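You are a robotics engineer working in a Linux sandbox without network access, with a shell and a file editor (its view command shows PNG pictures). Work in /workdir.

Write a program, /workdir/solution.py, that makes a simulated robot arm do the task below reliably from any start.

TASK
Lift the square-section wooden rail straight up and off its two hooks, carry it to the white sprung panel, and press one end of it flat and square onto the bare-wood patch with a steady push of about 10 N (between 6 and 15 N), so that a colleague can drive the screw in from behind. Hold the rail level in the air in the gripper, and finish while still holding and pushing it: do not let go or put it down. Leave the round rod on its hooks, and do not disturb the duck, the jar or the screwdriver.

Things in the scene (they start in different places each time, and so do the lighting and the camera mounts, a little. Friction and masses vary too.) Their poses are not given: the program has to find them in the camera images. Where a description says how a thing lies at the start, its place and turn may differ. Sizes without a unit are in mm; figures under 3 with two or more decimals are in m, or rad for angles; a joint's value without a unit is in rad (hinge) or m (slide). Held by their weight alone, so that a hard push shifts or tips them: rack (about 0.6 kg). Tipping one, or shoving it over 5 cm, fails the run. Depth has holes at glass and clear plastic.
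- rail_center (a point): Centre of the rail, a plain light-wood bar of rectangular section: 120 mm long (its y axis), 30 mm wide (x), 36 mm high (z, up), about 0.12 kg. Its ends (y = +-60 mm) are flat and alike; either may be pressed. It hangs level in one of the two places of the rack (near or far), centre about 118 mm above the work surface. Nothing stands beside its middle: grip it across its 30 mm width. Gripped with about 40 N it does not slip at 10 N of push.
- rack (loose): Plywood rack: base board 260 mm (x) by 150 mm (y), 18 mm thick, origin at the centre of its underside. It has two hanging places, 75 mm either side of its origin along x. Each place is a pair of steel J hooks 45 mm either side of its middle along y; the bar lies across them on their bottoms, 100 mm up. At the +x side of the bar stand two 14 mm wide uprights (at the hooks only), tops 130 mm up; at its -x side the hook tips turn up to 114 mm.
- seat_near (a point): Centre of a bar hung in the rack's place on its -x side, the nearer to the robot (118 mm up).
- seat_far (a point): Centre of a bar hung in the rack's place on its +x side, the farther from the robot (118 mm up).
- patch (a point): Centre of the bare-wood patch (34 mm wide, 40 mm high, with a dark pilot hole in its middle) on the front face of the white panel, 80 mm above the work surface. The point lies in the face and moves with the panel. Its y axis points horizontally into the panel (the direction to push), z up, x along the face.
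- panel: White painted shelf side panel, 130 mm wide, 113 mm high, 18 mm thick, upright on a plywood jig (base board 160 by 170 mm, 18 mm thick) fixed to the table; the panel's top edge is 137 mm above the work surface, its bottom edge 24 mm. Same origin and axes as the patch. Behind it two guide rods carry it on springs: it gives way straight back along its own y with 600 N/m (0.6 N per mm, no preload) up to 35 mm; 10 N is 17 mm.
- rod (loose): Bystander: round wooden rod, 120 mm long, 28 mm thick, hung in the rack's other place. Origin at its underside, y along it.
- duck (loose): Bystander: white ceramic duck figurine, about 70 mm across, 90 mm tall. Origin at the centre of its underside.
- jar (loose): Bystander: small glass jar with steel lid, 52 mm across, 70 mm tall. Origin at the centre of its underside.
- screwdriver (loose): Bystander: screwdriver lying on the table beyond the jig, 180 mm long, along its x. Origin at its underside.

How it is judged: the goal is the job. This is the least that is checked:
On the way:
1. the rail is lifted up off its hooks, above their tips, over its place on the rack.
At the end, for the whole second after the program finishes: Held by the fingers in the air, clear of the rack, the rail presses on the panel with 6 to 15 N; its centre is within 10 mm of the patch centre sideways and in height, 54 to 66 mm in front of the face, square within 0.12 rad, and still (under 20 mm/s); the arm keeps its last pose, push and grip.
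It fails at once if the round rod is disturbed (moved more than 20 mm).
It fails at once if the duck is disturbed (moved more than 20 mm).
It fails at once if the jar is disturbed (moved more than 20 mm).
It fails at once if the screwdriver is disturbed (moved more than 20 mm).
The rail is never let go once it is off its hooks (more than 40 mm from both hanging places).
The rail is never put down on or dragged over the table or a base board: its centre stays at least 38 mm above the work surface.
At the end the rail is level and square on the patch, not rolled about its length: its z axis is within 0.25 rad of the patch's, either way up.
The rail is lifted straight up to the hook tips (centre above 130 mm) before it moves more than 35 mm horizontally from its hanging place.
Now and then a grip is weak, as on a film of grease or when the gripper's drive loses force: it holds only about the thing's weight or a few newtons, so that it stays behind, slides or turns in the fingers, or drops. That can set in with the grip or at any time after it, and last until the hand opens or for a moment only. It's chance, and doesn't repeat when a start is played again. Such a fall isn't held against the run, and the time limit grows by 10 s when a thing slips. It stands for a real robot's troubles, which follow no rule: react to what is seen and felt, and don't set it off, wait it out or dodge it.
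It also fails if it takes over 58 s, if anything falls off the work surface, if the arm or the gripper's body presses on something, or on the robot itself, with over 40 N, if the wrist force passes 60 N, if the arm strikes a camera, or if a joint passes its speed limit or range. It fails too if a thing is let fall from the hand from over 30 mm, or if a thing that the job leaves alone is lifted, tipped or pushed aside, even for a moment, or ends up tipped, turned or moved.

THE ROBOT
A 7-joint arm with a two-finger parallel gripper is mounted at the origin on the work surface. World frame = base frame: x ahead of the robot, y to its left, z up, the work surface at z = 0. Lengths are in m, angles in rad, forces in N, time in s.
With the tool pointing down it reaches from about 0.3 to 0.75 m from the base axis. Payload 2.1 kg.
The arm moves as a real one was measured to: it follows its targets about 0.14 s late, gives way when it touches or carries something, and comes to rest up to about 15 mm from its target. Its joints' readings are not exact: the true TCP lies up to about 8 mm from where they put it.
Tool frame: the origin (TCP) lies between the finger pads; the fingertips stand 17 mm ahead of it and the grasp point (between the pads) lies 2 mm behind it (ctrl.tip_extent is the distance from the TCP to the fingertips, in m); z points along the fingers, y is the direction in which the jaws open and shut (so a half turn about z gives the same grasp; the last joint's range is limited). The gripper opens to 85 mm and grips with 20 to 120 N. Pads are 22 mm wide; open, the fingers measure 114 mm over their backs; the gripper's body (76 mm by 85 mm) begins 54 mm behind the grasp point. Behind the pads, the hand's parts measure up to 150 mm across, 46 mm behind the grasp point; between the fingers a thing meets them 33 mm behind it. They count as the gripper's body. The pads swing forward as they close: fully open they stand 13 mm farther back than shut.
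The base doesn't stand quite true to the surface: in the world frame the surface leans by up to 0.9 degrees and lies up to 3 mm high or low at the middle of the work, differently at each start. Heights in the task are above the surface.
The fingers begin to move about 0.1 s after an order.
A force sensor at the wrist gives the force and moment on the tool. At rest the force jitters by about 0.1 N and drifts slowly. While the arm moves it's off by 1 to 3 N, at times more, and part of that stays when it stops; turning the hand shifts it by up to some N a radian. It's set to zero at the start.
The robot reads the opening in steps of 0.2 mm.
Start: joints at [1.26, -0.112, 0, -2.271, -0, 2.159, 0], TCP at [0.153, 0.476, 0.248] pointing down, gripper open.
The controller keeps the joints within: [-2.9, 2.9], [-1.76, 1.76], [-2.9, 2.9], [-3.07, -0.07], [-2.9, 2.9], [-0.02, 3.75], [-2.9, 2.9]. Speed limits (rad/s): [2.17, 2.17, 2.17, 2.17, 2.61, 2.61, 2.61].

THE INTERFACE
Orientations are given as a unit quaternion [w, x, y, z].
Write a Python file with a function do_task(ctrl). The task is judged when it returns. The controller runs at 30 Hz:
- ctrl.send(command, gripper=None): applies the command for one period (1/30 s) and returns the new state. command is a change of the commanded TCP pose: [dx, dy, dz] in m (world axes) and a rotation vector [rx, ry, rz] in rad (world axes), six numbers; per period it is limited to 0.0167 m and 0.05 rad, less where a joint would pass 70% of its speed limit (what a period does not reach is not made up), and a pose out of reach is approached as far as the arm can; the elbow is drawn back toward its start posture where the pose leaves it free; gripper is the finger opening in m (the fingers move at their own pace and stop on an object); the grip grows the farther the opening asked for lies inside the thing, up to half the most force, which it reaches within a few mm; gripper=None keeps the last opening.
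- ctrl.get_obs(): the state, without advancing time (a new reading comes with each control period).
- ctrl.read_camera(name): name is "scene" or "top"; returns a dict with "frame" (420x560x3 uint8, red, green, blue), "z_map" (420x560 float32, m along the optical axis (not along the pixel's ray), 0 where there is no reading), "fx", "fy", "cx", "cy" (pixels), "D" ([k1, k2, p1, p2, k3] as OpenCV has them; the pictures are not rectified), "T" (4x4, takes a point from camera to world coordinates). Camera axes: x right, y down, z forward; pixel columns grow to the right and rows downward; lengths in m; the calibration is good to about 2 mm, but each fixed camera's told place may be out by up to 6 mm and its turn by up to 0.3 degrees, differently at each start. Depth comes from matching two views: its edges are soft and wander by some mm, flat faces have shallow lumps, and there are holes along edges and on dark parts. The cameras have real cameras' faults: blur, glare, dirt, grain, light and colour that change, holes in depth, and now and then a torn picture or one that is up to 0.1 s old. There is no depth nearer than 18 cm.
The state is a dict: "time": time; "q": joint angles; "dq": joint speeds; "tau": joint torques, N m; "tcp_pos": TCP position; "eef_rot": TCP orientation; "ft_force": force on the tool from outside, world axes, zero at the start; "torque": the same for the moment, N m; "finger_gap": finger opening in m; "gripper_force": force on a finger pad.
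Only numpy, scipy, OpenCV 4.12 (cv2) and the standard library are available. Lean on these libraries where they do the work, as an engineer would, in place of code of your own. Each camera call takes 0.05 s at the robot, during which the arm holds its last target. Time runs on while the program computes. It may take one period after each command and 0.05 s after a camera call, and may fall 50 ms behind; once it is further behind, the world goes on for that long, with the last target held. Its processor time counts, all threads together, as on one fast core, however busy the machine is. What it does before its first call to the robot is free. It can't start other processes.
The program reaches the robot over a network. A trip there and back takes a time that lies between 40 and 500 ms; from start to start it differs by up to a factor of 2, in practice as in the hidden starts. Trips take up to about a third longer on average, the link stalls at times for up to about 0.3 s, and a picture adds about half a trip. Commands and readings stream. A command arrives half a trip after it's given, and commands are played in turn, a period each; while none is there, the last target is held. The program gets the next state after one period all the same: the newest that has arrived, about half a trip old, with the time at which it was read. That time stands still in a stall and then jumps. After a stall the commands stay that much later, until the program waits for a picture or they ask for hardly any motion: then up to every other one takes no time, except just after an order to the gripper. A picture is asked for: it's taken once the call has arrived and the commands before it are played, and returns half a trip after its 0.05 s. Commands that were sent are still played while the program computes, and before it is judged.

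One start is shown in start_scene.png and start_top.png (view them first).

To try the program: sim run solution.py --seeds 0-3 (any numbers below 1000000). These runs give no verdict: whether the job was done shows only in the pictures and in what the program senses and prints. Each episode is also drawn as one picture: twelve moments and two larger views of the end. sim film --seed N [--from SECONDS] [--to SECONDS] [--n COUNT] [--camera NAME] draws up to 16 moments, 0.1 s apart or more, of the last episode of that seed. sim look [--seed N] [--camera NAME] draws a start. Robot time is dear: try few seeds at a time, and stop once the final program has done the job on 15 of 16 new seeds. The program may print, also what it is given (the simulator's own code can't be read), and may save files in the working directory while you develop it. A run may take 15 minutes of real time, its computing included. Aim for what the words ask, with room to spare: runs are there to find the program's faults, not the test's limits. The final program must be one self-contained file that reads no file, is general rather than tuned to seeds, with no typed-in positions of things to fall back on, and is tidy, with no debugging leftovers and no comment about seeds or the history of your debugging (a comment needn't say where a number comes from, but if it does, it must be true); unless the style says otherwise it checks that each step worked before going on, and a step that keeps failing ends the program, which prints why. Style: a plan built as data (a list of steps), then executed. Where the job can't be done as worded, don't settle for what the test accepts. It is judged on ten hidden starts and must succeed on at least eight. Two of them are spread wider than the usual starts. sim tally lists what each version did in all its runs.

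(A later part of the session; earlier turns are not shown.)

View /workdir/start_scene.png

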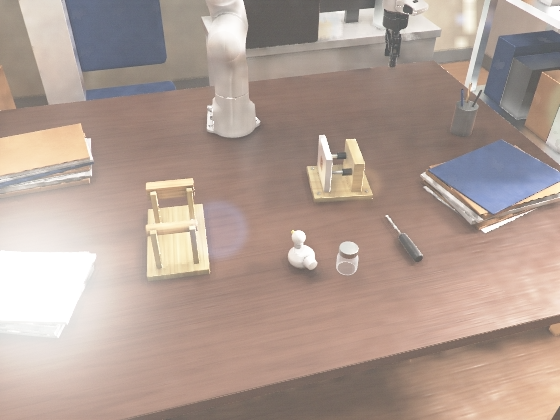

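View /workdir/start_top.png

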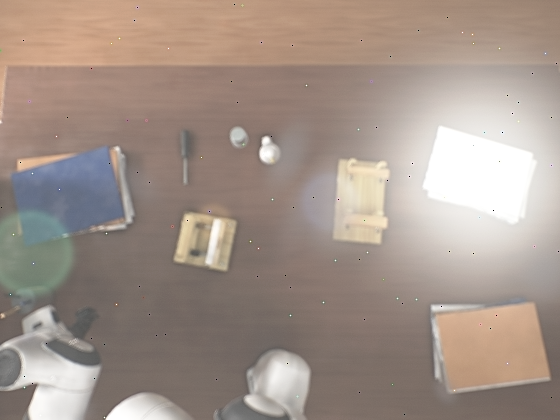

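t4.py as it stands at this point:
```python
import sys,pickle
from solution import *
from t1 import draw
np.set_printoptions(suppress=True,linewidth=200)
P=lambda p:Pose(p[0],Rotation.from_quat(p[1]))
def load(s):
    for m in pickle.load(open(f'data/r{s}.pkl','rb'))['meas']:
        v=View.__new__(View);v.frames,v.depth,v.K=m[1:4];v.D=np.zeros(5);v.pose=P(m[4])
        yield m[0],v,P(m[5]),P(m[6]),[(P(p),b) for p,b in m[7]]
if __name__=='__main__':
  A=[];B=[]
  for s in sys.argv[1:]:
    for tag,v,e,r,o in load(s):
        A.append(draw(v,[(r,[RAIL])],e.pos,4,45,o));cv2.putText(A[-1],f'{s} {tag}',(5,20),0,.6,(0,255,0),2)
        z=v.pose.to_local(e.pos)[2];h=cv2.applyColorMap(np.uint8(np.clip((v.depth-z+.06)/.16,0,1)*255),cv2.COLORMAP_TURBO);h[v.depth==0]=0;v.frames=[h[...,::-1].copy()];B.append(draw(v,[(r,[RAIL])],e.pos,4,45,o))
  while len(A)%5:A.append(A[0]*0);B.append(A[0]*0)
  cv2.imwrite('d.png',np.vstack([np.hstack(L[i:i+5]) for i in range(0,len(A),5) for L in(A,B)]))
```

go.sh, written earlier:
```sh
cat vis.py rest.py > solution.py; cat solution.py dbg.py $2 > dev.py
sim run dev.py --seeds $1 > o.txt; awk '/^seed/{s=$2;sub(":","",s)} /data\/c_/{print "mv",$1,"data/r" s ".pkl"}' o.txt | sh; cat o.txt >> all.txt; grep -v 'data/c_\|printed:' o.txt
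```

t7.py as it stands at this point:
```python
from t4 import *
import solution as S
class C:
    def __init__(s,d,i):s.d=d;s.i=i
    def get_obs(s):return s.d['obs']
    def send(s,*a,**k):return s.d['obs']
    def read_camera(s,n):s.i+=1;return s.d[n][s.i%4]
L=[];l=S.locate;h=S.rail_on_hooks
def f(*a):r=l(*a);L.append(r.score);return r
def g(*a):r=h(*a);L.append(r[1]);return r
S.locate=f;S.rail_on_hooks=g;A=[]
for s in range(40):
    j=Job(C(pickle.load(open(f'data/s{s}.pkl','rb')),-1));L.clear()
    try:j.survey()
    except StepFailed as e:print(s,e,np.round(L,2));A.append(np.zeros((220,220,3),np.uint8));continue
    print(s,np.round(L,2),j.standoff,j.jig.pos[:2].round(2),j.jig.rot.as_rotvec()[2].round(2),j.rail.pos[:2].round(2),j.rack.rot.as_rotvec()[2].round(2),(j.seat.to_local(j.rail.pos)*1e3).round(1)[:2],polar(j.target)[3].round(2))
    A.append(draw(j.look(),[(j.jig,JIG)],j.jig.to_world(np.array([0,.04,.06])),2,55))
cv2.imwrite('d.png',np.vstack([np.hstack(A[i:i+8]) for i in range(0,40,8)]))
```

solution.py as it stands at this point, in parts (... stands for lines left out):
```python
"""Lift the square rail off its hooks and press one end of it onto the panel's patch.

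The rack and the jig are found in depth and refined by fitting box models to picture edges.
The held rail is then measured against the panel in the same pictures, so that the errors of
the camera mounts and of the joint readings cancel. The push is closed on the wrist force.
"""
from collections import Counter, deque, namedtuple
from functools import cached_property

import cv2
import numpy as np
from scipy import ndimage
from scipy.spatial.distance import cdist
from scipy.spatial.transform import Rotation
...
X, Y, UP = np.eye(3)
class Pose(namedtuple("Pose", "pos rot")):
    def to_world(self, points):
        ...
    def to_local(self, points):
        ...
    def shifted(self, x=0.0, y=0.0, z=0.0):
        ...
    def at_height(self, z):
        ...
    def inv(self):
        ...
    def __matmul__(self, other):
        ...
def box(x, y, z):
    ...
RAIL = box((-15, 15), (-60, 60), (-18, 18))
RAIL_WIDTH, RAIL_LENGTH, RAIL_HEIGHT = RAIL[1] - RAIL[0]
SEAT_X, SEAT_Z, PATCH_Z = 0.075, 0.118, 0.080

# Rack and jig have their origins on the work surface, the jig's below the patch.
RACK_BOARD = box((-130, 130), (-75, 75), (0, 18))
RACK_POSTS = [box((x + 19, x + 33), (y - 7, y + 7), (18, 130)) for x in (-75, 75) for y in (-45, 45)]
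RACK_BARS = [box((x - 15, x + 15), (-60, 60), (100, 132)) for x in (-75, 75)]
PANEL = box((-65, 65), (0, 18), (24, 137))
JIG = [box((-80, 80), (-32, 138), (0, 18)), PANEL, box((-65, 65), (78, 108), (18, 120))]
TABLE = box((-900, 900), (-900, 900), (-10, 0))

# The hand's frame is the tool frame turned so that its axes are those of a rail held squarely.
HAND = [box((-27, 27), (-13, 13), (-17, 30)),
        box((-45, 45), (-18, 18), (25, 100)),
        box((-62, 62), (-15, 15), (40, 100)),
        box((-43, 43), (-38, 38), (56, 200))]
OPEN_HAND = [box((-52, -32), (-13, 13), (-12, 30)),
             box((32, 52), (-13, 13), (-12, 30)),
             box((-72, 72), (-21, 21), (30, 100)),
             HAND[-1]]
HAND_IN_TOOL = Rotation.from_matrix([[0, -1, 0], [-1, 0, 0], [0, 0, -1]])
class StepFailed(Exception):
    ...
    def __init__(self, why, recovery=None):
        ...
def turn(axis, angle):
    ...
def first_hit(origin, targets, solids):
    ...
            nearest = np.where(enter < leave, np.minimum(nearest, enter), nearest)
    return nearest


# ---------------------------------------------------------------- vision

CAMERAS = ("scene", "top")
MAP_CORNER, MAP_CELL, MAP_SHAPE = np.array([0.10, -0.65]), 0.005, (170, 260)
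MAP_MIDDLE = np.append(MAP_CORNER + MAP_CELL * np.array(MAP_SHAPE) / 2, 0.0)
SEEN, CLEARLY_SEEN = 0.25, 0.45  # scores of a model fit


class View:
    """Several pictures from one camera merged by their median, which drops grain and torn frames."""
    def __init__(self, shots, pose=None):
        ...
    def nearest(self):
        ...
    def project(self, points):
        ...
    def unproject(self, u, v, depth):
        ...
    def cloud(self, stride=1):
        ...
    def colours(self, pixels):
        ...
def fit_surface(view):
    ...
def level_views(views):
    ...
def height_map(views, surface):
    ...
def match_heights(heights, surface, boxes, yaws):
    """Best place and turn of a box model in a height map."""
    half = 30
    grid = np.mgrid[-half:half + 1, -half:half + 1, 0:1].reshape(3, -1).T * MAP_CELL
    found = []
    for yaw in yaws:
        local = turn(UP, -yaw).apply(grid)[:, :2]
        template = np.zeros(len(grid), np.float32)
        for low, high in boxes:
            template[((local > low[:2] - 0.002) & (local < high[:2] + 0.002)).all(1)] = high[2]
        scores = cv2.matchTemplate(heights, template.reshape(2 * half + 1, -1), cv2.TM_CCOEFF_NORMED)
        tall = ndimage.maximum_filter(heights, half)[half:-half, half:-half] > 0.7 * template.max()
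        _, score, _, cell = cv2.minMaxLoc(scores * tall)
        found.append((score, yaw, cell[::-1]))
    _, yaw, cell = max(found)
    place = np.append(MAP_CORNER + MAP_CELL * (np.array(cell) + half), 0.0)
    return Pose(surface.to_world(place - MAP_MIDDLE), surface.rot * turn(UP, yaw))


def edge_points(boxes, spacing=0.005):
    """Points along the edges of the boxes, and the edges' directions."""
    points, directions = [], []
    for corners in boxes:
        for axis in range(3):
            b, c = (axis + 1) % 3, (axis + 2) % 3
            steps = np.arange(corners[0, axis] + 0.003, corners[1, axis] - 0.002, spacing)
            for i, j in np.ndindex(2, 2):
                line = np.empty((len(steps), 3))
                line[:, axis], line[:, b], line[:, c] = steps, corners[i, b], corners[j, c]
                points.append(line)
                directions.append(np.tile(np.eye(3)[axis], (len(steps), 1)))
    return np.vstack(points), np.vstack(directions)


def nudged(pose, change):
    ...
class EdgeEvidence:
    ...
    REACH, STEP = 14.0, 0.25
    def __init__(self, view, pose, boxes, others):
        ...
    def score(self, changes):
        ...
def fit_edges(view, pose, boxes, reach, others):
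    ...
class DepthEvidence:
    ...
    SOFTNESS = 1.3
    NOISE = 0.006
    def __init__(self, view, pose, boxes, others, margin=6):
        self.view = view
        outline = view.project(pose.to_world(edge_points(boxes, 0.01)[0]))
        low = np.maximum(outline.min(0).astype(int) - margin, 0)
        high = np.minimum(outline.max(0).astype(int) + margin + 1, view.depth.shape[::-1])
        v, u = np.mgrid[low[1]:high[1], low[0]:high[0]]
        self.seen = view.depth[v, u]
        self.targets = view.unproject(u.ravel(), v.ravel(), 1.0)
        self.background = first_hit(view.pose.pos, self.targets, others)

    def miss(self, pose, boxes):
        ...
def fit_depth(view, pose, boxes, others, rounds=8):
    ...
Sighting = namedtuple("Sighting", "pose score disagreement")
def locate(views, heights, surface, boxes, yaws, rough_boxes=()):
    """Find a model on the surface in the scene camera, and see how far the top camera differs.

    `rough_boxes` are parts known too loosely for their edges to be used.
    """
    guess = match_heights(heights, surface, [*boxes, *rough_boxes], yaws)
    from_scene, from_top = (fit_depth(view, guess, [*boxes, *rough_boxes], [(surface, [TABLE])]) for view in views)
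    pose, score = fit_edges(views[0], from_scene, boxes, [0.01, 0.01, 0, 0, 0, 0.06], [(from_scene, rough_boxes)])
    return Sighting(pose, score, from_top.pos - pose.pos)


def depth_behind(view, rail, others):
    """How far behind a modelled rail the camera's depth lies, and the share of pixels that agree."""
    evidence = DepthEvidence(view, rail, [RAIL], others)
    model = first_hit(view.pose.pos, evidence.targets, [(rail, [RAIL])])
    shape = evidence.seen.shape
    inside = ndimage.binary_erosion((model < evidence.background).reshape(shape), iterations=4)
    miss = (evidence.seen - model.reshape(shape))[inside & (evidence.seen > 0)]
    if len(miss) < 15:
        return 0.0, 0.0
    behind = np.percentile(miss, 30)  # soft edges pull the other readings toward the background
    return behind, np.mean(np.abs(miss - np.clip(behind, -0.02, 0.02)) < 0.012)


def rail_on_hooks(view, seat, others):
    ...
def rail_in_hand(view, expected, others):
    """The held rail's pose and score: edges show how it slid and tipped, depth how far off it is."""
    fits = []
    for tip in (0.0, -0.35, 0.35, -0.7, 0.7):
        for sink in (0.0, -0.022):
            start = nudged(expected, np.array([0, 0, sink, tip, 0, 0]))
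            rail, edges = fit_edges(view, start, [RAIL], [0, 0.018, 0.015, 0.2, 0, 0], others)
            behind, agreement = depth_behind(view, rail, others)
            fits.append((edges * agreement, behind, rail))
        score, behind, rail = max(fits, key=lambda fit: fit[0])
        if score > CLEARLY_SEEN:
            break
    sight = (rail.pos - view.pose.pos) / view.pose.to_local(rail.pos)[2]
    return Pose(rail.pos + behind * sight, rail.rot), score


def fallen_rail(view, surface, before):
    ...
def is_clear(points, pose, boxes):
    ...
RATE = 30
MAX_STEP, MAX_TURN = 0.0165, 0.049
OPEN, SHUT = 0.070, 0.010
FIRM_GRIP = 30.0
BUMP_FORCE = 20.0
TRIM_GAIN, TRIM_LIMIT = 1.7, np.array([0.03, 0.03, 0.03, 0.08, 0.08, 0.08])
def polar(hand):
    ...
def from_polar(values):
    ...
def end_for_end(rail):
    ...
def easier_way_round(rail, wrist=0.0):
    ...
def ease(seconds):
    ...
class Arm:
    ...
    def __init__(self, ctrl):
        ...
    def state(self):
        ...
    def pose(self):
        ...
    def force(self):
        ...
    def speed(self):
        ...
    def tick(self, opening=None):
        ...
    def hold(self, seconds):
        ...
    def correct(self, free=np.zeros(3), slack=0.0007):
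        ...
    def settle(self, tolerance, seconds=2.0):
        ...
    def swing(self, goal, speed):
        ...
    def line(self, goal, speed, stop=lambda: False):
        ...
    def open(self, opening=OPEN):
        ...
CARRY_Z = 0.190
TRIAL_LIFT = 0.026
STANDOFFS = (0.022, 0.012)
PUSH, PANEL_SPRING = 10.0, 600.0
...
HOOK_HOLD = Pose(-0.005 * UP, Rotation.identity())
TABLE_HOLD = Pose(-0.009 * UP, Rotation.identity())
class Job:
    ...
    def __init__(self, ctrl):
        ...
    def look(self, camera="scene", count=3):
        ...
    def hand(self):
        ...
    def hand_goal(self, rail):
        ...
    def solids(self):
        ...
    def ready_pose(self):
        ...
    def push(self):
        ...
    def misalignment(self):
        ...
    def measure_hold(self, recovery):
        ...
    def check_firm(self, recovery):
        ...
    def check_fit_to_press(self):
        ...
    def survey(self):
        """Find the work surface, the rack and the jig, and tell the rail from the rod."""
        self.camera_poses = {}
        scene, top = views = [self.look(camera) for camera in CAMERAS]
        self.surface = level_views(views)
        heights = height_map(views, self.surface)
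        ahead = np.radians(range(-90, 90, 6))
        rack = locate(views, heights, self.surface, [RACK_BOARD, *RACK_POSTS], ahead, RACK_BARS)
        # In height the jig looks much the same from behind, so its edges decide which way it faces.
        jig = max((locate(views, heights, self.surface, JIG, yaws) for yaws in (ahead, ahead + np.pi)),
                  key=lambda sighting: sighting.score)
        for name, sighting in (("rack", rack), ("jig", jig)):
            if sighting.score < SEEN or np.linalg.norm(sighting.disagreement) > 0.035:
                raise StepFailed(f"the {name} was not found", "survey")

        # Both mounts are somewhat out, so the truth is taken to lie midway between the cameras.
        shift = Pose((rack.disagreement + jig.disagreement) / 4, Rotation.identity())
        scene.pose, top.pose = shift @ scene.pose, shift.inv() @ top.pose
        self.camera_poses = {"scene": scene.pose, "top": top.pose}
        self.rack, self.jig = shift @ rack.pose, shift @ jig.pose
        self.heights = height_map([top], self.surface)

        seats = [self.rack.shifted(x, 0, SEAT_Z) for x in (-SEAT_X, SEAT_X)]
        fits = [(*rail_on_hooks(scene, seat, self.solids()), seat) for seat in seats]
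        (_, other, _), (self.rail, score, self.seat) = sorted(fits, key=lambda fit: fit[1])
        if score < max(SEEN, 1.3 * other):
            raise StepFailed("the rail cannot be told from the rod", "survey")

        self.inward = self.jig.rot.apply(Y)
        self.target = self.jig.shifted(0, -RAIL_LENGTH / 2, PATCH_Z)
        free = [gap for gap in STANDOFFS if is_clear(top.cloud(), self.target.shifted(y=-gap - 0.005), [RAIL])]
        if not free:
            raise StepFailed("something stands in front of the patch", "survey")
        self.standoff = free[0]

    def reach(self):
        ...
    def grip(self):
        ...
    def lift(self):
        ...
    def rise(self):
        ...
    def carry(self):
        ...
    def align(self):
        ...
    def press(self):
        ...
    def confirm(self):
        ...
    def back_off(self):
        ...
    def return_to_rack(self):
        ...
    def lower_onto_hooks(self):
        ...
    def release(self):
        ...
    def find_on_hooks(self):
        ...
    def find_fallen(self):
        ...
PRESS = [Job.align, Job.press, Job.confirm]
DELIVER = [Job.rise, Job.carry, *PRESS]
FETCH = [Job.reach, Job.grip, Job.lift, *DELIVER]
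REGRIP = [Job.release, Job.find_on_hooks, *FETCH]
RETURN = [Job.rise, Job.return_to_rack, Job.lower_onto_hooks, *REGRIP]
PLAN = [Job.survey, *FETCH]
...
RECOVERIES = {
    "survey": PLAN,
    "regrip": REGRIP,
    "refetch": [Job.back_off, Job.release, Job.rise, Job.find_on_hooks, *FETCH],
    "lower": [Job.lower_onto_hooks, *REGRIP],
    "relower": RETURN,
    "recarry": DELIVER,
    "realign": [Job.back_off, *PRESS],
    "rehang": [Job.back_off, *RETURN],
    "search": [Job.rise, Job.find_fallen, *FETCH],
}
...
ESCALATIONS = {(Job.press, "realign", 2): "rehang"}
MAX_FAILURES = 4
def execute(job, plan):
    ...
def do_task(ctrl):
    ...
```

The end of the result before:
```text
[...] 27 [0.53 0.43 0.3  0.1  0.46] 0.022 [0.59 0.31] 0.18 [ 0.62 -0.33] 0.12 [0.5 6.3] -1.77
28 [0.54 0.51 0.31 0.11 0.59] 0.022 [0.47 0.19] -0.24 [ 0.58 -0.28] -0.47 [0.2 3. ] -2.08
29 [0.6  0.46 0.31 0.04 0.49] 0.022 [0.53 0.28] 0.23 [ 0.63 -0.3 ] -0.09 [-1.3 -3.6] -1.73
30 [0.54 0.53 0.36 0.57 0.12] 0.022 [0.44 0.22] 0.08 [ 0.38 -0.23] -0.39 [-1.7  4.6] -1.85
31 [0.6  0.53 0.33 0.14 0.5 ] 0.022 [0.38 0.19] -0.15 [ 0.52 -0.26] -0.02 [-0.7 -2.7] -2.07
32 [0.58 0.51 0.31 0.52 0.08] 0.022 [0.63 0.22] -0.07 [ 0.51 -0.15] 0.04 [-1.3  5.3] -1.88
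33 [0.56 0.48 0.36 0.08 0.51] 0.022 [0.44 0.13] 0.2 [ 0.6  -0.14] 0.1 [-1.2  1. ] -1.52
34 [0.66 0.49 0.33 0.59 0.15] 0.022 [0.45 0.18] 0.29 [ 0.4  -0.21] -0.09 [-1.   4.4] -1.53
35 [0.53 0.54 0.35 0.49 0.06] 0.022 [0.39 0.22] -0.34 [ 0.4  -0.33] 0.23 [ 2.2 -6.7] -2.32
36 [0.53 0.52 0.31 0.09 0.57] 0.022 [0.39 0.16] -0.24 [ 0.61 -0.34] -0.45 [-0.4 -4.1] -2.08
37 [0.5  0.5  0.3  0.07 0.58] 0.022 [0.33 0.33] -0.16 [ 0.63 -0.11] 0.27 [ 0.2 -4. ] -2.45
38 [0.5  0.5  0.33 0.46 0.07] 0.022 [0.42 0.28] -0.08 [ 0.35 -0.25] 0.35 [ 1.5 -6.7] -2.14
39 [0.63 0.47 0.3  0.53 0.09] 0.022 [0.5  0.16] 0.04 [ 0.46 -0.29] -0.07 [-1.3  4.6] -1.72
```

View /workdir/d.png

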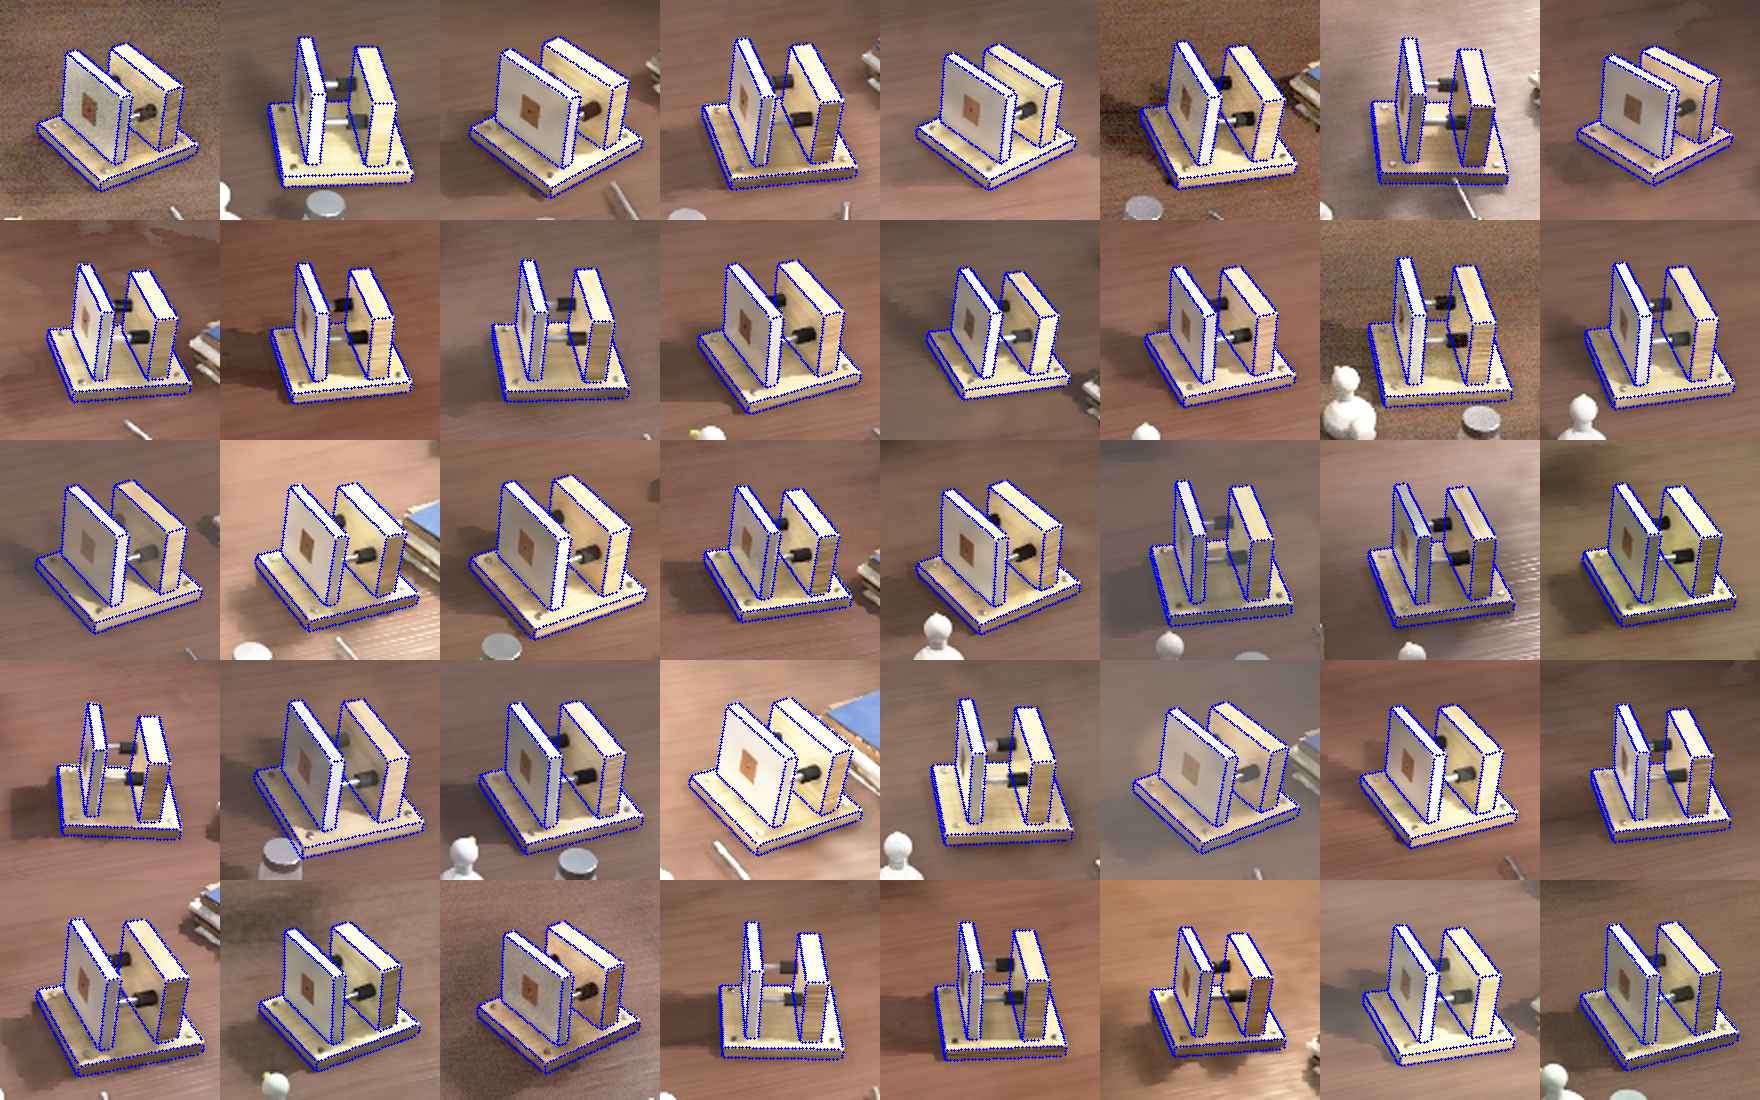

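```bash
cd /workdir; sed -i 's/np.array(\[0.10, -0.65\]), 0.005, (170, 260)/np.array([0.05, -0.70]), 0.005, (190, 280)/' vis.py; cat vis.py rest.py > solution.py
cat > t8.py <<'E'
from t4 import *
mm=cv2.minMaxLoc;M=[]
def f(a):M.append(a);return mm(a)
cv2.minMaxLoc=f;out=[]
for s in range(40):
    d=pickle.load(open(f'data/s{s}.pkl','rb'));V=[View(d[c][1:]) for c in CAMERAS];S=level_views(V);H=height_map(V,S);o=[]
    for B in([RACK_BOARD,*RACK_POSTS,*RACK_BARS],JIG):
        M.clear();match_heights(H,S,B,np.radians(range(-90,90,6)));m=np.max(M,0);i,j=np.unravel_index(m.argmax(),m.shape);b=m.max();m[max(0,i-8):i+9,max(0,j-8):j+9]=0;o+=[b,b-m.max()]
    out.append(o)
print(np.sort(out,0)[:6].round(2))
E
python3 t8.py
cat > inj_flip.py <<'E'

_e=easier_way_round
def easier_way_round(r,w=0.):return _e(r,w*.5)
E
sh go.sh 24 inj_flip.py; sh go.sh 0
```

```text
[[0.77 0.12 0.73 0.06]
 [0.77 0.13 0.73 0.07]
 [0.77 0.22 0.73 0.08]
 [0.77 0.23 0.74 0.08]
 [0.78 0.25 0.74 0.08]
 [0.78 0.25 0.75 0.09]]
seed 24: ran (26.77 s, 0.68 s of it while the program computed)
  peaks (forces smoothed over 0.04 s; joint_speed as a share of its limit): {'wrist_N': 10.55, 'joint_speed': 0.35}
        hooks [-9.2  1.3 -0. ] score 0.10 agree 0.41 behind 8.0
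        hooks [-1.4  5.1 -0. ] score 0.48 agree 0.90 behind -1.1
      survey t=0.8 miss [ 0. -0. -0.] F [ 0.   0.1 -0.1] g 0 q7 -0.00 
      reach t=7.6 miss [ 0.6  0.  -1. ] F [ 0.1 -0.1  0.2] g 0 q7 0.92 
        hooks [-0.7 -0.6  0. ] score 0.39 agree 0.77 behind -0.7
      grip t=9.7 miss [ 0.5 -0.7 -0.8] F [ 0.6 -0.1  0.1] g 60 q7 0.94 [-0.1 -1.3 -0.8]
        meas [-0.1 -0.4 -4.8] tip 0.013 score 0.57 agree 0.89 behind 0.0
      lift t=11.1 miss [ 1.1 -0.5  1.9] F [ 0.4  0.2 -1.2] g 60 q7 0.96 
      rise t=11.9 miss [ 2.  -1.  -0.6] F [ 0.6  0.  -1.4] g 60 q7 0.97 
        meas [  6.  -17.5  -3.8] tip -0.008 score 0.49 agree 0.94 behind -0.0
      carry t=18.2 miss [-1.4 -0.6 -1.9] F [-0.1  0.3 -1.2] g 60 q7 -0.73 
        meas [  8.3 -18.8  -5.5] tip -0.008 score 0.43 agree 0.99 behind -0.0
      align t=20.7 miss [-1.  -0.   1.8] F [ 0.   0.1 -1.3] g 60 q7 -0.72 
      press t=24.7 miss [ 8.6 26.   2.9] F [-2.2 -9.2 -3.1] g 60 q7 -0.64 
        meas [  8.4 -19.7  -5.8] tip 0.013 score 0.39 agree 0.87 behind -0.0
    Holding the rail on the patch: 9.8 N, 3.1 mm off centre, 0.041 rad off square.
      confirm t=25.4 miss [ 8.6 25.8  2.9] F [-2.1 -9.4 -3.7] g 60 q7 -0.64 
      rack moved [-0.2  0.   0. ] 0.003 rel [  0.2 -17.4  -3.1] weak ticks 0
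seed 24 drawn, picture: /workdir/pics/film_64_24.png
1 run
seed 0: ran (27.62 s, 0.72 s of it while the program computed)
  peaks (forces smoothed over 0.04 s; joint_speed as a share of its limit): {'wrist_N': 10.35, 'joint_speed': 0.3}
        hooks [-10.    6.7   0. ] score 0.07 agree 0.31 behind 6.4
        hooks [ 0.4  5.7 -0. ] score 0.56 agree 0.99 behind 1.7
      survey t=0.8 miss [-0.  0.  0.] F [-0. -0. -0.] g 0 q7 -0.00 
      reach t=7.6 miss [ 0.7 -0.7 -1. ] F [-0.1 -1.  -0.1] g 0 q7 1.42 
        hooks [ 1.2 -0.4  0. ] score 0.51 agree 0.93 behind 1.8
      grip t=9.7 miss [ 1.  -1.1 -0.3] F [-0.1 -1.1  0. ] g 60 q7 1.45 [ 1.9 -1.8 -0.3]
        meas [ 0.7  0.3 -4.6] tip 0.004 score 0.51 agree 1.00 behind 0.0
      lift t=11.0 miss [ 0.9 -0.1  2.8] F [-0.3 -1.2 -1.3] g 60 q7 1.46 
      rise t=11.9 miss [ 3.  -1.3 -0.9] F [-0.3 -1.3 -1.5] g 60 q7 1.47 
        meas [ 2.5 -0.7 -4.7] tip -0.021 score 0.46 agree 0.99 behind -0.0
      carry t=17.3 miss [ 0.1 -0.3 -2.7] F [ 0.  -1.2 -1.3] g 59 q7 1.57 
        meas [5.8 0.9 1.5] tip 0.079 score 0.43 agree 0.85 behind 0.3
        meas [ 5.6 -0.3 -2.1] tip 0.012 score 0.43 agree 0.86 behind -0.0
        meas [ 5.8 -0.  -2.9] tip 0.022 score 0.46 agree 0.90 behind -0.0
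      align t=22.2 miss [-0.4 -0.  -0.5] F [ 0.1 -0.9 -1.3] g 59 q7 1.62 
      press t=25.6 miss [-2.6 20.6 -1.2] F [  4.1 -10.   -3. ] g 59 q7 1.72 
        meas [ 4.   0.7 -2.9] tip 0.022 score 0.60 agree 1.00 behind 0.0
    Holding the rail on the patch: 9.9 N, 4.7 mm off centre, 0.008 rad off square.
      confirm t=26.3 miss [-2.5 20.5 -1.5] F [  3.6 -10.2  -3.2] g 59 q7 1.72 
      rack moved [-0.   0.2 -0. ] 0.0 rel [-4.4 15.6  1.6] weak ticks 0
seed 0 drawn, picture: /workdir/pics/film_65_0.png
1 run
```

```bash
cd /workdir; python3 - <<'E'
def rep(a,b):
    global s
    assert s.count(a)==1,(a,s.count(a));s=s.replace(a,b)
s=open('vis.py').read()
rep('"""Best place and turn of a box model in a height map."""','"""The likeliest poses of a box model in a height map."""')
rep("    found = []\n","    tall = ndimage.maximum_filter(heights, half)[half:-half, half:-half] > 0.09\n    scores = []\n")
a=s.index("        scores = cv2.matchT");b=s.index("def edge_points")
s=s[:a]+'''        scores.append(cv2.matchTemplate(heights, template.reshape(2 * half + 1, -1), cv2.TM_CCOEFF_NORMED))
    best, best_yaw = np.max(scores, axis=0) * tall, yaws[np.argmax(scores, axis=0)]
    peaks = np.argwhere((best == ndimage.maximum_filter(best, 13)) & (best >= best.max() - 0.1))
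    poses = []
    for cell in sorted(peaks, key=lambda cell: -best[tuple(cell)])[:3]:
        place = np.append(MAP_CORNER + MAP_CELL * (cell + half), 0.0)
        poses.append(surface @ Pose(place - MAP_MIDDLE, turn(UP, best_yaw[tuple(cell)])))
    return poses


'''+s[b:]
rep("The held rail is then measured against the panel in the same pictures, so that the errors of\nthe camera mounts","The held rail is then measured with the same camera as the panel, so that the errors of\nthe camera's mount")
open('vis.py','w').write(s)
s=open('rest.py').read()
a=s.index("    guess = match_h");b=s.index("def depth_behind")
s=s[:a]+'''    scene, top = views
    whole, table = [*boxes, *rough_boxes], [(surface, [TABLE])]
    fits = []
    for guess in match_heights(heights, surface, whole, yaws):
        pose = fit_depth(scene, guess, whole, table)
        fits.append(fit_edges(scene, pose, boxes, [0.01, 0.01, 0, 0, 0, 0.06], [(pose, rough_boxes)]))
    pose, score = max(fits, key=lambda fit: fit[1])
    return Sighting(pose, score, fit_depth(top, pose, whole, table, rounds=12).pos - pose.pos)


'''+s[b:]
rep("for sink in (0.0, -0.022):","for slide, sink in ((0.0, 0.0), (0.0, -0.022), (-0.028, -0.005), (0.028, -0.005)):")
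rep("[0, 0, sink, tip","[0, slide, sink, tip")
open('rest.py','w').write(s)
s=open('vis.py').read()
rep('''        low = np.maximum(outline.min(0).astype(int) - margin, 0)
        high = np.minimum(outline.max(0).astype(int) + margin + 1, view.depth.shape[::-1])
''','''        size = np.array(view.depth.shape[::-1])
        low = np.clip(outline.min(0).astype(int) - margin, 0, size - 1)
        high = np.clip(outline.max(0).astype(int) + margin + 1, low + 1, size)
''')
rep("TABLE = box((-900, 900), (-900, 900),","TABLE = box((-5000, 5000), (-5000, 5000),")
rep("(-10, 0))\n","(-10, 0))  # wide enough to end every camera ray\n")
open('vis.py','w').write(s)
E
cat vis.py rest.py > solution.py; time python3 t7.py | cut -c1-75; sed -n '/^# -* steps/,$p' solution.py
```

```text
0 [0.56 0.51 0.37 0.08 0.56] 0.022 [0.44 0.21] 0.24 [ 0.61 -0.29] -0.37 [-0
1 [0.51 0.5  0.29 0.11 0.55] 0.022 [0.53 0.17] -0.25 [ 0.59 -0.13] 0.62 [ 0
2 [0.6  0.52 0.35 0.16 0.48] 0.022 [0.58 0.23] 0.33 [ 0.66 -0.2 ] -0.21 [-0
3 [0.51 0.5  0.31 0.08 0.61] 0.022 [0.57 0.22] -0.15 [ 0.6  -0.15] 0.15 [-1
4 [0.6  0.52 0.34 0.11 0.49] 0.022 [0.43 0.26] 0.33 [ 0.64 -0.26] 0.02 [-1.
5 [0.55 0.52 0.33 0.57 0.09] 0.022 [0.53 0.26] -0.07 [ 0.46 -0.22] -0.39 [-
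6 [0.55 0.49 0.29 0.56 0.12] 0.022 [0.52 0.24] -0.32 [ 0.43 -0.13] 0.04 [-0
7 [0.57 0.49 0.29 0.1  0.55] 0.022 [0.35 0.32] 0.35 [ 0.64 -0.27] -0.36 [-0
8 [0.6  0.5  0.33 0.52 0.06] 0.022 [0.44 0.31] -0.18 [ 0.39 -0.25] -0.14 [-
9 [0.56 0.53 0.31 0.54 0.1 ] 0.022 [0.41 0.16] -0.13 [ 0.41 -0.26] 0.17 [-0
10 [0.53 0.52 0.31 0.09 0.58] 0.022 [0.45 0.23] -0.25 [ 0.56 -0.35] -0.67 [
11 [0.53 0.52 0.34 0.61 0.12] 0.022 [0.49 0.14] 0.12 [ 0.52 -0.18] -0.53 [1
12 [0.52 0.53 0.36 0.11 0.41] 0.022 [0.34 0.34] -0.03 [ 0.5  -0.26] -0.2 [0
13 [0.57 0.51 0.33 0.08 0.54] 0.022 [0.43 0.16] 0.01 [ 0.64 -0.28] -0.11 [-
14 [0.53 0.48 0.26 0.49 0.06] 0.022 [0.52 0.12] -0.19 [ 0.46 -0.34] 0.39 [ 
15 [0.55 0.5  0.3  0.6  0.09] 0.022 [0.47 0.13] -0.08 [ 0.41 -0.17] -0.64 [
16 [0.48 0.5  0.33 0.08 0.51] 0.022 [0.53 0.23] 0.11 [ 0.68 -0.07] 0.48 [1.
17 [0.59 0.46 0.33 0.56 0.06] 0.022 [0.52 0.3 ] 0.05 [ 0.41 -0.2 ] 0.06 [-0
18 [0.56 0.49 0.37 0.53 0.07] 0.022 [0.61 0.18] 0.16 [ 0.53 -0.21] -0.17 [2
19 [0.56 0.48 0.32 0.59 0.05] 0.022 [0.42 0.31] -0.05 [ 0.48 -0.2 ] -0.36 [
20 [0.56 0.47 0.35 0.48 0.09] 0.022 [0.49 0.12] 0.22 [ 0.46 -0.19] 0.27 [-0
21 [0.56 0.48 0.28 0.53 0.1 ] 0.022 [0.48 0.15] -0.2 [ 0.47 -0.15] -0.32 [-
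22 [0.5  0.46 0.27 0.56 0.15] 0.022 [0.43 0.12] -0.07 [ 0.49 -0.17] 0.44 [-
23 [0.54 0.46 0.31 0.07 0.55] 0.022 [0.43 0.2 ] 0.02 [ 0.54 -0.3 ] -0.42 [0
24 [0.61 0.51 0.32 0.07 0.47] 0.022 [0.36 0.3 ] -0.32 [ 0.51 -0.29] 0.06 [-
25 [0.52 0.5  0.29 0.12 0.52] 0.022 [0.59 0.16] 0.06 [ 0.63 -0.24] -0.1 [ 0
26 [0.56 0.48 0.3  0.5  0.14] 0.022 [0.53 0.14] 0.04 [ 0.48 -0.22] 0.52 [0.
27 [0.53 0.43 0.3  0.1  0.46] 0.022 [0.59 0.31] 0.18 [ 0.62 -0.33] 0.12 [0.
28 [0.54 0.51 0.31 0.11 0.59] 0.022 [0.47 0.19] -0.24 [ 0.58 -0.28] -0.47 [
29 [0.6  0.46 0.31 0.04 0.49] 0.022 [0.53 0.28] 0.23 [ 0.63 -0.3 ] -0.09 [-
30 [0.54 0.53 0.36 0.57 0.12] 0.022 [0.44 0.22] 0.08 [ 0.38 -0.23] -0.39 [-
31 [0.6  0.53 0.33 0.14 0.5 ] 0.022 [0.38 0.19] -0.15 [ 0.52 -0.26] -0.02 [
32 [0.58 0.51 0.31 0.52 0.08] 0.022 [0.63 0.22] -0.07 [ 0.51 -0.15] 0.04 [-
33 [0.56 0.48 0.36 0.08 0.51] 0.022 [0.44 0.13] 0.2 [ 0.6  -0.14] 0.1 [-1.2
34 [0.66 0.49 0.33 0.59 0.15] 0.022 [0.45 0.18] 0.29 [ 0.4  -0.21] -0.09 [-
35 [0.53 0.54 0.35 0.49 0.06] 0.022 [0.39 0.22] -0.34 [ 0.4  -0.33] 0.23 [ 
36 [0.53 0.52 0.31 0.09 0.57] 0.022 [0.39 0.16] -0.24 [ 0.61 -0.34] -0.45 [
37 [0.5  0.5  0.3  0.07 0.58] 0.022 [0.33 0.33] -0.16 [ 0.63 -0.11] 0.27 [ 
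38 [0.5  0.5  0.33 0.46 0.07] 0.022 [0.42 0.28] -0.08 [ 0.35 -0.25] 0.35 [ 
39 [0.63 0.47 0.3  0.53 0.09] 0.022 [0.5  0.16] 0.04 [ 0.46 -0.29] -0.07 [-
# ---------------------------------------------------------------- steps

CARRY_Z = 0.190
TRIAL_LIFT = 0.026
STANDOFFS = (0.022, 0.012)
PUSH, PANEL_SPRING = 10.0, 600.0
# The rail in the hand's frame: low enough for the gripper's body to pass over the panel's top,
# and for the fingertips to stay off the table.
HOOK_HOLD = Pose(-0.005 * UP, Rotation.identity())
TABLE_HOLD = Pose(-0.009 * UP, Rotation.identity())


class Job:
    """What is known of the scene, and the steps that the plans are made of."""

    def __init__(self, ctrl):
        self.ctrl = ctrl
        self.arm = Arm(ctrl)
        self.home = self.arm.pose
        self.camera_poses = {}
        self.surface = self.rack = self.jig = self.heights = None
        self.seat = None         # the rail's hanging place
        self.rail = None         # the rail where it waits to be picked up
        self.hanging = True      # whether that is on its hooks
        self.target = None       # the rail when its end just touches the patch
        self.inward = None       # the direction of the push
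        self.standoff = None     # the gap left in front of the panel while lining up
        self.bias = np.zeros(3)  # where the camera sees the hand, less where the joints put it
        self.held = HOOK_HOLD    # the rail in the hand's frame
        self.tare = None         # the wrist force just before the push; None while not pushing

    def look(self, camera="scene", count=3):
        view = View([self.ctrl.read_camera(camera) for _ in range(count)], self.camera_poses.get(camera))
        self.arm.tick()
        return view

    def hand(self):
        pose = self.arm.pose
        return Pose(pose.pos + self.bias, pose.rot)

    def hand_goal(self, rail):
        """The goal for the arm that brings the held rail to a pose."""
        hand = rail @ self.held.inv()
        return Pose(hand.pos - self.bias, hand.rot)

    def solids(self):
        return [(self.surface, [TABLE]), (self.rack, RACK_POSTS), (self.jig, [PANEL]), (self.hand(), HAND)]

    def ready_pose(self):
        return Pose(self.target.pos - self.standoff * self.inward, self.target.rot)

    def push(self):
        return (self.tare - self.arm.force) @ self.inward

    def misalignment(self):
        """The held rail's distance from the patch's axis, and its angle to the target."""
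        rail = self.hand() @ self.held
        return np.hypot(*self.target.to_local(rail.pos)[[0, 2]]), (self.target.rot.inv() * rail.rot).magnitude()

    def measure_hold(self, recovery):
        """See how the rail lies in the hand."""
        for count in (2, 3):
            view, hand = self.look(count=count), self.hand()
            rail, score = rail_in_hand(view, hand @ self.held, self.solids())
            if score > SEEN:
                self.held = hand.inv() @ rail
                return
        raise StepFailed("the rail cannot be made out in the hand", recovery)

    def check_firm(self, recovery):
        if self.arm.state["gripper_force"] < FIRM_GRIP:
            raise StepFailed("the grip has lost its force", recovery)

    def check_fit_to_press(self):
        """The rail, as it now lies in the hand, must reach the patch without the hand touching the panel."""
        panel = self.jig.to_world(edge_points([PANEL], 0.002)[0])
        if (self.held.pos[2] < -0.024 or self.held.rot.magnitude() > 0.45
                or not is_clear(panel, self.target @ self.held.inv(), HAND)):
            raise StepFailed("the rail has slid or turned too far in the fingers", "rehang")

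    def survey(self):
        """Find the work surface, the rack and the jig, and tell the rail from the rod."""
        self.camera_poses = {}
        scene, top = views = [self.look(camera) for camera in CAMERAS]
        self.surface = level_views(views)
        heights = height_map(views, self.surface)
        ahead = np.radians(range(-90, 90, 6))
        rack = locate(views, heights, self.surface, [RACK_BOARD, *RACK_POSTS], ahead, RACK_BARS)
        # In height the jig looks much the same from behind, so its edges decide which way it faces.
        jig = max((locate(views, heights, self.surface, JIG, yaws) for yaws in (ahead, ahead + np.pi)),
                  key=lambda sighting: sighting.score)
        for name, sighting in (("rack", rack), ("jig", jig)):
            if sighting.score < SEEN or np.linalg.norm(sighting.disagreement) > 0.035:
                raise StepFailed(f"the {name} was not found", "survey")

        # Both mounts are somewhat out, so the truth is taken to lie midway between the cameras.
        shift = Pose((rack.disagreement + jig.disagreement) / 4, Rotation.identity())
        scene.pose, top.pose = shift @ scene.pose, shift.inv() @ top.pose
        self.camera_poses = {"scene": scene.pose, "top": top.pose}
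        self.rack, self.jig = shift @ rack.pose, shift @ jig.pose
        self.heights = height_map([top], self.surface)

        seats = [self.rack.shifted(x, 0, SEAT_Z) for x in (-SEAT_X, SEAT_X)]
        fits = [(*rail_on_hooks(scene, seat, self.solids()), seat) for seat in seats]
        (_, other, _), (self.rail, score, self.seat) = sorted(fits, key=lambda fit: fit[1])
        if score < max(SEEN, 1.3 * other):
            raise StepFailed("the rail cannot be told from the rod", "survey")

        self.inward = self.jig.rot.apply(Y)
        self.target = self.jig.shifted(0, -RAIL_LENGTH / 2, PATCH_Z)
        free = [gap for gap in STANDOFFS if is_clear(top.cloud(), self.target.shifted(y=-gap - 0.005), [RAIL])]
        if not free:
            raise StepFailed("something stands in front of the patch", "survey")
        self.standoff = free[0]

    def reach(self):
        """Bring the open fingers down on both sides of the rail's middle."""
        arm = self.arm
        self.held = HOOK_HOLD if self.hanging else TABLE_HOLD
        self.rail = easier_way_round(self.rail, np.clip(polar(self.target)[3], -0.7, 0.7))
        goal = self.hand_goal(self.rail)
        arm.tick(OPEN)
        if np.linalg.norm((goal.pos - arm.goal.pos)[:2]) > 0.04:
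            self.rise()
            arm.swing(goal.at_height(CARRY_Z), speed=0.3)
            arm.settle(0.006, seconds=1.0)
        weight = arm.force[2]
        if not arm.line(goal, speed=0.08, stop=lambda: arm.force[2] - weight > 5.0):
            raise StepFailed("the fingers met something on the way down", "refetch")
        arm.settle(0.002)

    def grip(self):
        """Close slowly, giving way sideways to the first finger that touches, to spare the rack."""
        arm = self.arm
        before, jaws = arm.force, arm.goal.rot.apply(X)
        for opening in [*np.arange(0.052, 0.022, -0.0008), SHUT, *[None] * 15]:
            side = (arm.force - before) @ jaws
            if arm.fresh and abs(side) > 0.8:
                arm.goal = arm.goal.shifted(x=np.clip(0.003 * side, -0.012, 0.012) / RATE)
            arm.tick(opening)
        view = self.look(count=2)
        gap = arm.state["finger_gap"]
        if not self.hanging and abs(gap - RAIL_HEIGHT) < 0.0025:
            arm.open()
            raise StepFailed("the rail fell on its side and cannot be rolled upright without putting it down")
        if abs(gap - RAIL_WIDTH) > 0.002:
            raise StepFailed(f"the fingers stopped at {1000 * gap:.1f} mm, not at the rail's width", "regrip")
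        if self.hanging:
            rail, score = rail_on_hooks(view, self.rail, self.solids())
            if score > SEEN:
                self.rail = rail
            self.bias = (self.rail @ self.held.inv()).pos - arm.pose.pos
        self.check_firm("regrip")
        arm.holding = True

    def lift(self):
        """Lift straight up past the hook tips, and see that the rail has come along."""
        arm = self.arm
        arm.goal, arm.trim[:3] = Pose(arm.pose.pos, arm.goal.rot), arm.command.pos - arm.pose.pos
        arm.line(arm.goal.at_height(arm.goal.pos[2] + TRIAL_LIFT), speed=0.04)
        if self.hanging:
            arm.settle(0.004, seconds=1.5)
            self.measure_hold("lower")
            self.check_firm("lower")
            if np.linalg.norm((self.held.pos - HOOK_HOLD.pos)[1:]) > 0.007 or self.held.rot.magnitude() > 0.12:
                raise StepFailed("the rail has slid or turned in the fingers", "lower")

    def rise(self):
        if self.arm.goal.pos[2] < CARRY_Z:
            self.arm.line(self.arm.goal.at_height(CARRY_Z), speed=0.09)

    def carry(self):
        """Take the rail over everything, and down in front of the patch."""
        arm = self.arm
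        self.target = easier_way_round(self.target, np.clip(polar(arm.goal)[3], -1.0, 1.0))
        arm.swing(self.hand_goal(self.ready_pose().at_height(CARRY_Z)), speed=0.2)
        arm.settle(0.005, seconds=1.0)
        self.measure_hold("rehang")
        self.check_fit_to_press()
        weight = arm.force[2]
        if not arm.line(self.hand_goal(self.ready_pose()), speed=0.08, stop=lambda: arm.force[2] - weight > 4.0):
            raise StepFailed("the rail met something on the way down", "recarry")
        arm.settle(0.003, seconds=1.0)

    def align(self):
        """Look and correct until the rail is square in front of the patch."""
        for _ in range(3):
            self.measure_hold("rehang")
            self.check_fit_to_press()
            distance, angle = self.misalignment()
            self.arm.line(self.hand_goal(self.ready_pose()), speed=0.04)
            self.arm.settle(0.002, seconds=1.5)
            if distance < 0.006 and angle < 0.05:
                return
        raise StepFailed("the rail does not come into line with the patch", "realign")

    def press(self):
        """Advance until the push is steady. Travel that the springs do not explain is a slip."""
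        arm = self.arm
        self.check_firm("rehang")
        self.tare = arm.force
        steady = 0
        for _ in range(9 * RATE):
            push = self.push()
            travel = ((self.hand() @ self.held).pos - self.target.pos) @ self.inward
            unexplained = travel - max(push, 0.0) / PANEL_SPRING
            if unexplained > 0.007:
                raise StepFailed("the rail slides in the fingers under the push", "realign")
            if unexplained < -0.010 and push > 5.0:
                raise StepFailed("something touches before the rail's end does", "realign")
            if arm.fresh:
                speed = np.clip(0.005 * (PUSH - push), -0.022, 0.022)
                arm.goal = Pose(arm.goal.pos + self.inward * speed / RATE, arm.goal.rot)
                steady = steady + 1 if abs(push - PUSH) < 0.8 else 0
            arm.correct(free=self.inward, slack=0.0007 if push < 1.5 else 0.0018)
            arm.tick()
            if steady >= 10:
                return
        raise StepFailed("the push does not become steady", "realign")

    def confirm(self):
        """See that the rail is square on the patch, and feel that it stays pushed and still."""
        self.measure_hold("realign")
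        self.arm.hold(0.2)
        distance, angle = self.misalignment()
        report = f"{self.push():.1f} N, {1000 * distance:.1f} mm off centre, {angle:.3f} rad off square"
        if distance > 0.007 or angle > 0.07 or abs(self.push() - PUSH) > 2.0 or self.arm.speed > 0.008:
            raise StepFailed(f"the rail is not pressed well: {report}", "realign")
        self.check_firm("realign")
        print(f"Holding the rail on the patch: {report}.")

    def back_off(self):
        """After a push, draw straight back until the rail is clear of the panel."""
        if self.tare is not None:
            goal = self.arm.goal
            excess = (goal.pos - self.hand_goal(self.ready_pose()).pos) @ self.inward
            self.arm.line(Pose(goal.pos - excess * self.inward, goal.rot), speed=0.09)
            self.arm.settle(0.004, seconds=1.0)
            self.tare = None

    def return_to_rack(self):
        """Bring the rail back above its hooks, the only place where the grip may be renewed."""
        self.rail = easier_way_round(self.seat, np.clip(polar(self.rail)[3], -1.0, 1.0))
        self.arm.swing(self.hand_goal(self.rail.at_height(CARRY_Z)), speed=0.2)
        self.arm.settle(0.005, seconds=1.0)
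        self.measure_hold("lower")

    def lower_onto_hooks(self):
        arm = self.arm
        # A rail held far from its middle is hung off centre, to keep the fingers between the hooks.
        aside = np.clip(self.held.pos[1] - np.clip(self.held.pos[1], -0.020, 0.020), -0.008, 0.008)
        seated = Pose(self.seat.pos, self.rail.rot).shifted(y=aside)
        goal = self.hand_goal(seated)
        if arm.goal.pos[2] - goal.pos[2] > 0.008:
            arm.line(goal.at_height(min(arm.goal.pos[2], goal.pos[2] + 0.040)), speed=0.06)
            arm.settle(0.002, seconds=1.5)
            weight = arm.force[2]
            arm.line(goal.shifted(z=-0.012), speed=0.025,
                     stop=lambda: arm.force[2] - weight > 2.5 or arm.pose.pos[2] < goal.pos[2] + 0.003)
            arm.hold(0.3)
        if arm.pose.pos[2] - goal.pos[2] > 0.009:
            raise StepFailed("the rail does not go down into its hooks", "relower")
        self.hanging = True

    def release(self):
        self.arm.open()

    def find_on_hooks(self):
        self.rail, score = rail_on_hooks(self.look(count=2), self.seat, self.solids())
        self.hanging = score > SEEN
        if not self.hanging:
            raise StepFailed("the rail is not on its hooks", "search")

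    def find_fallen(self):
        """Move out of the top camera's way and look for what is new on the table."""
        self.arm.swing(from_polar(np.r_[polar(self.home)[:3], polar(self.arm.goal)[3], 0, 0, 0]), speed=0.3)
        top = self.look("top")
        self.rail = fallen_rail(top, self.surface, self.heights)
        if self.rail is None:
            raise StepFailed("the rail is not seen lying anywhere", "refetch")
        if not is_clear(top.cloud(), self.rail.shifted(z=0.010), OPEN_HAND):
            raise StepFailed("the rail fell where the hand cannot reach it without knocking something")


# ---------------------------------------------------------------- plans

PRESS = [Job.align, Job.press, Job.confirm]
DELIVER = [Job.rise, Job.carry, *PRESS]
FETCH = [Job.reach, Job.grip, Job.lift, *DELIVER]
REGRIP = [Job.release, Job.find_on_hooks, *FETCH]
RETURN = [Job.rise, Job.return_to_rack, Job.lower_onto_hooks, *REGRIP]
PLAN = [Job.survey, *FETCH]

# What replaces the rest of the plan when a step fails.
RECOVERIES = {
    "survey": PLAN,
    "regrip": REGRIP,
    "refetch": [Job.back_off, Job.release, Job.rise, Job.find_on_hooks, *FETCH],
    "lower": [Job.lower_onto_hooks, *REGRIP],
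    "relower": RETURN,
    "recarry": DELIVER,
    "realign": [Job.back_off, *PRESS],
    "rehang": [Job.back_off, *RETURN],
    "search": [Job.rise, Job.find_fallen, *FETCH],
}
# A push that fails for the second time calls for a new grip.
ESCALATIONS = {(Job.press, "realign", 2): "rehang"}
MAX_FAILURES = 4


def execute(job, plan):
    steps, failures = deque(plan), Counter()
    while steps:
        step = steps.popleft()
        try:
            step(job)
        except StepFailed as failure:
            failures[step] += 1
            recovery = ESCALATIONS.get((step, failure.recovery, failures[step]), failure.recovery)
            if recovery is None or failures[step] >= MAX_FAILURES:
                print(f"Stopped at '{step.__name__}': {failure}.")
                return
            print(f"'{step.__name__}' failed: {failure}; going on with '{recovery}'.")
            steps = deque(RECOVERIES[recovery])


def do_task(ctrl):
    execute(Job(ctrl), PLAN)

real	0m27.820s
user	1m44.123s
sys	0m0.896s
```

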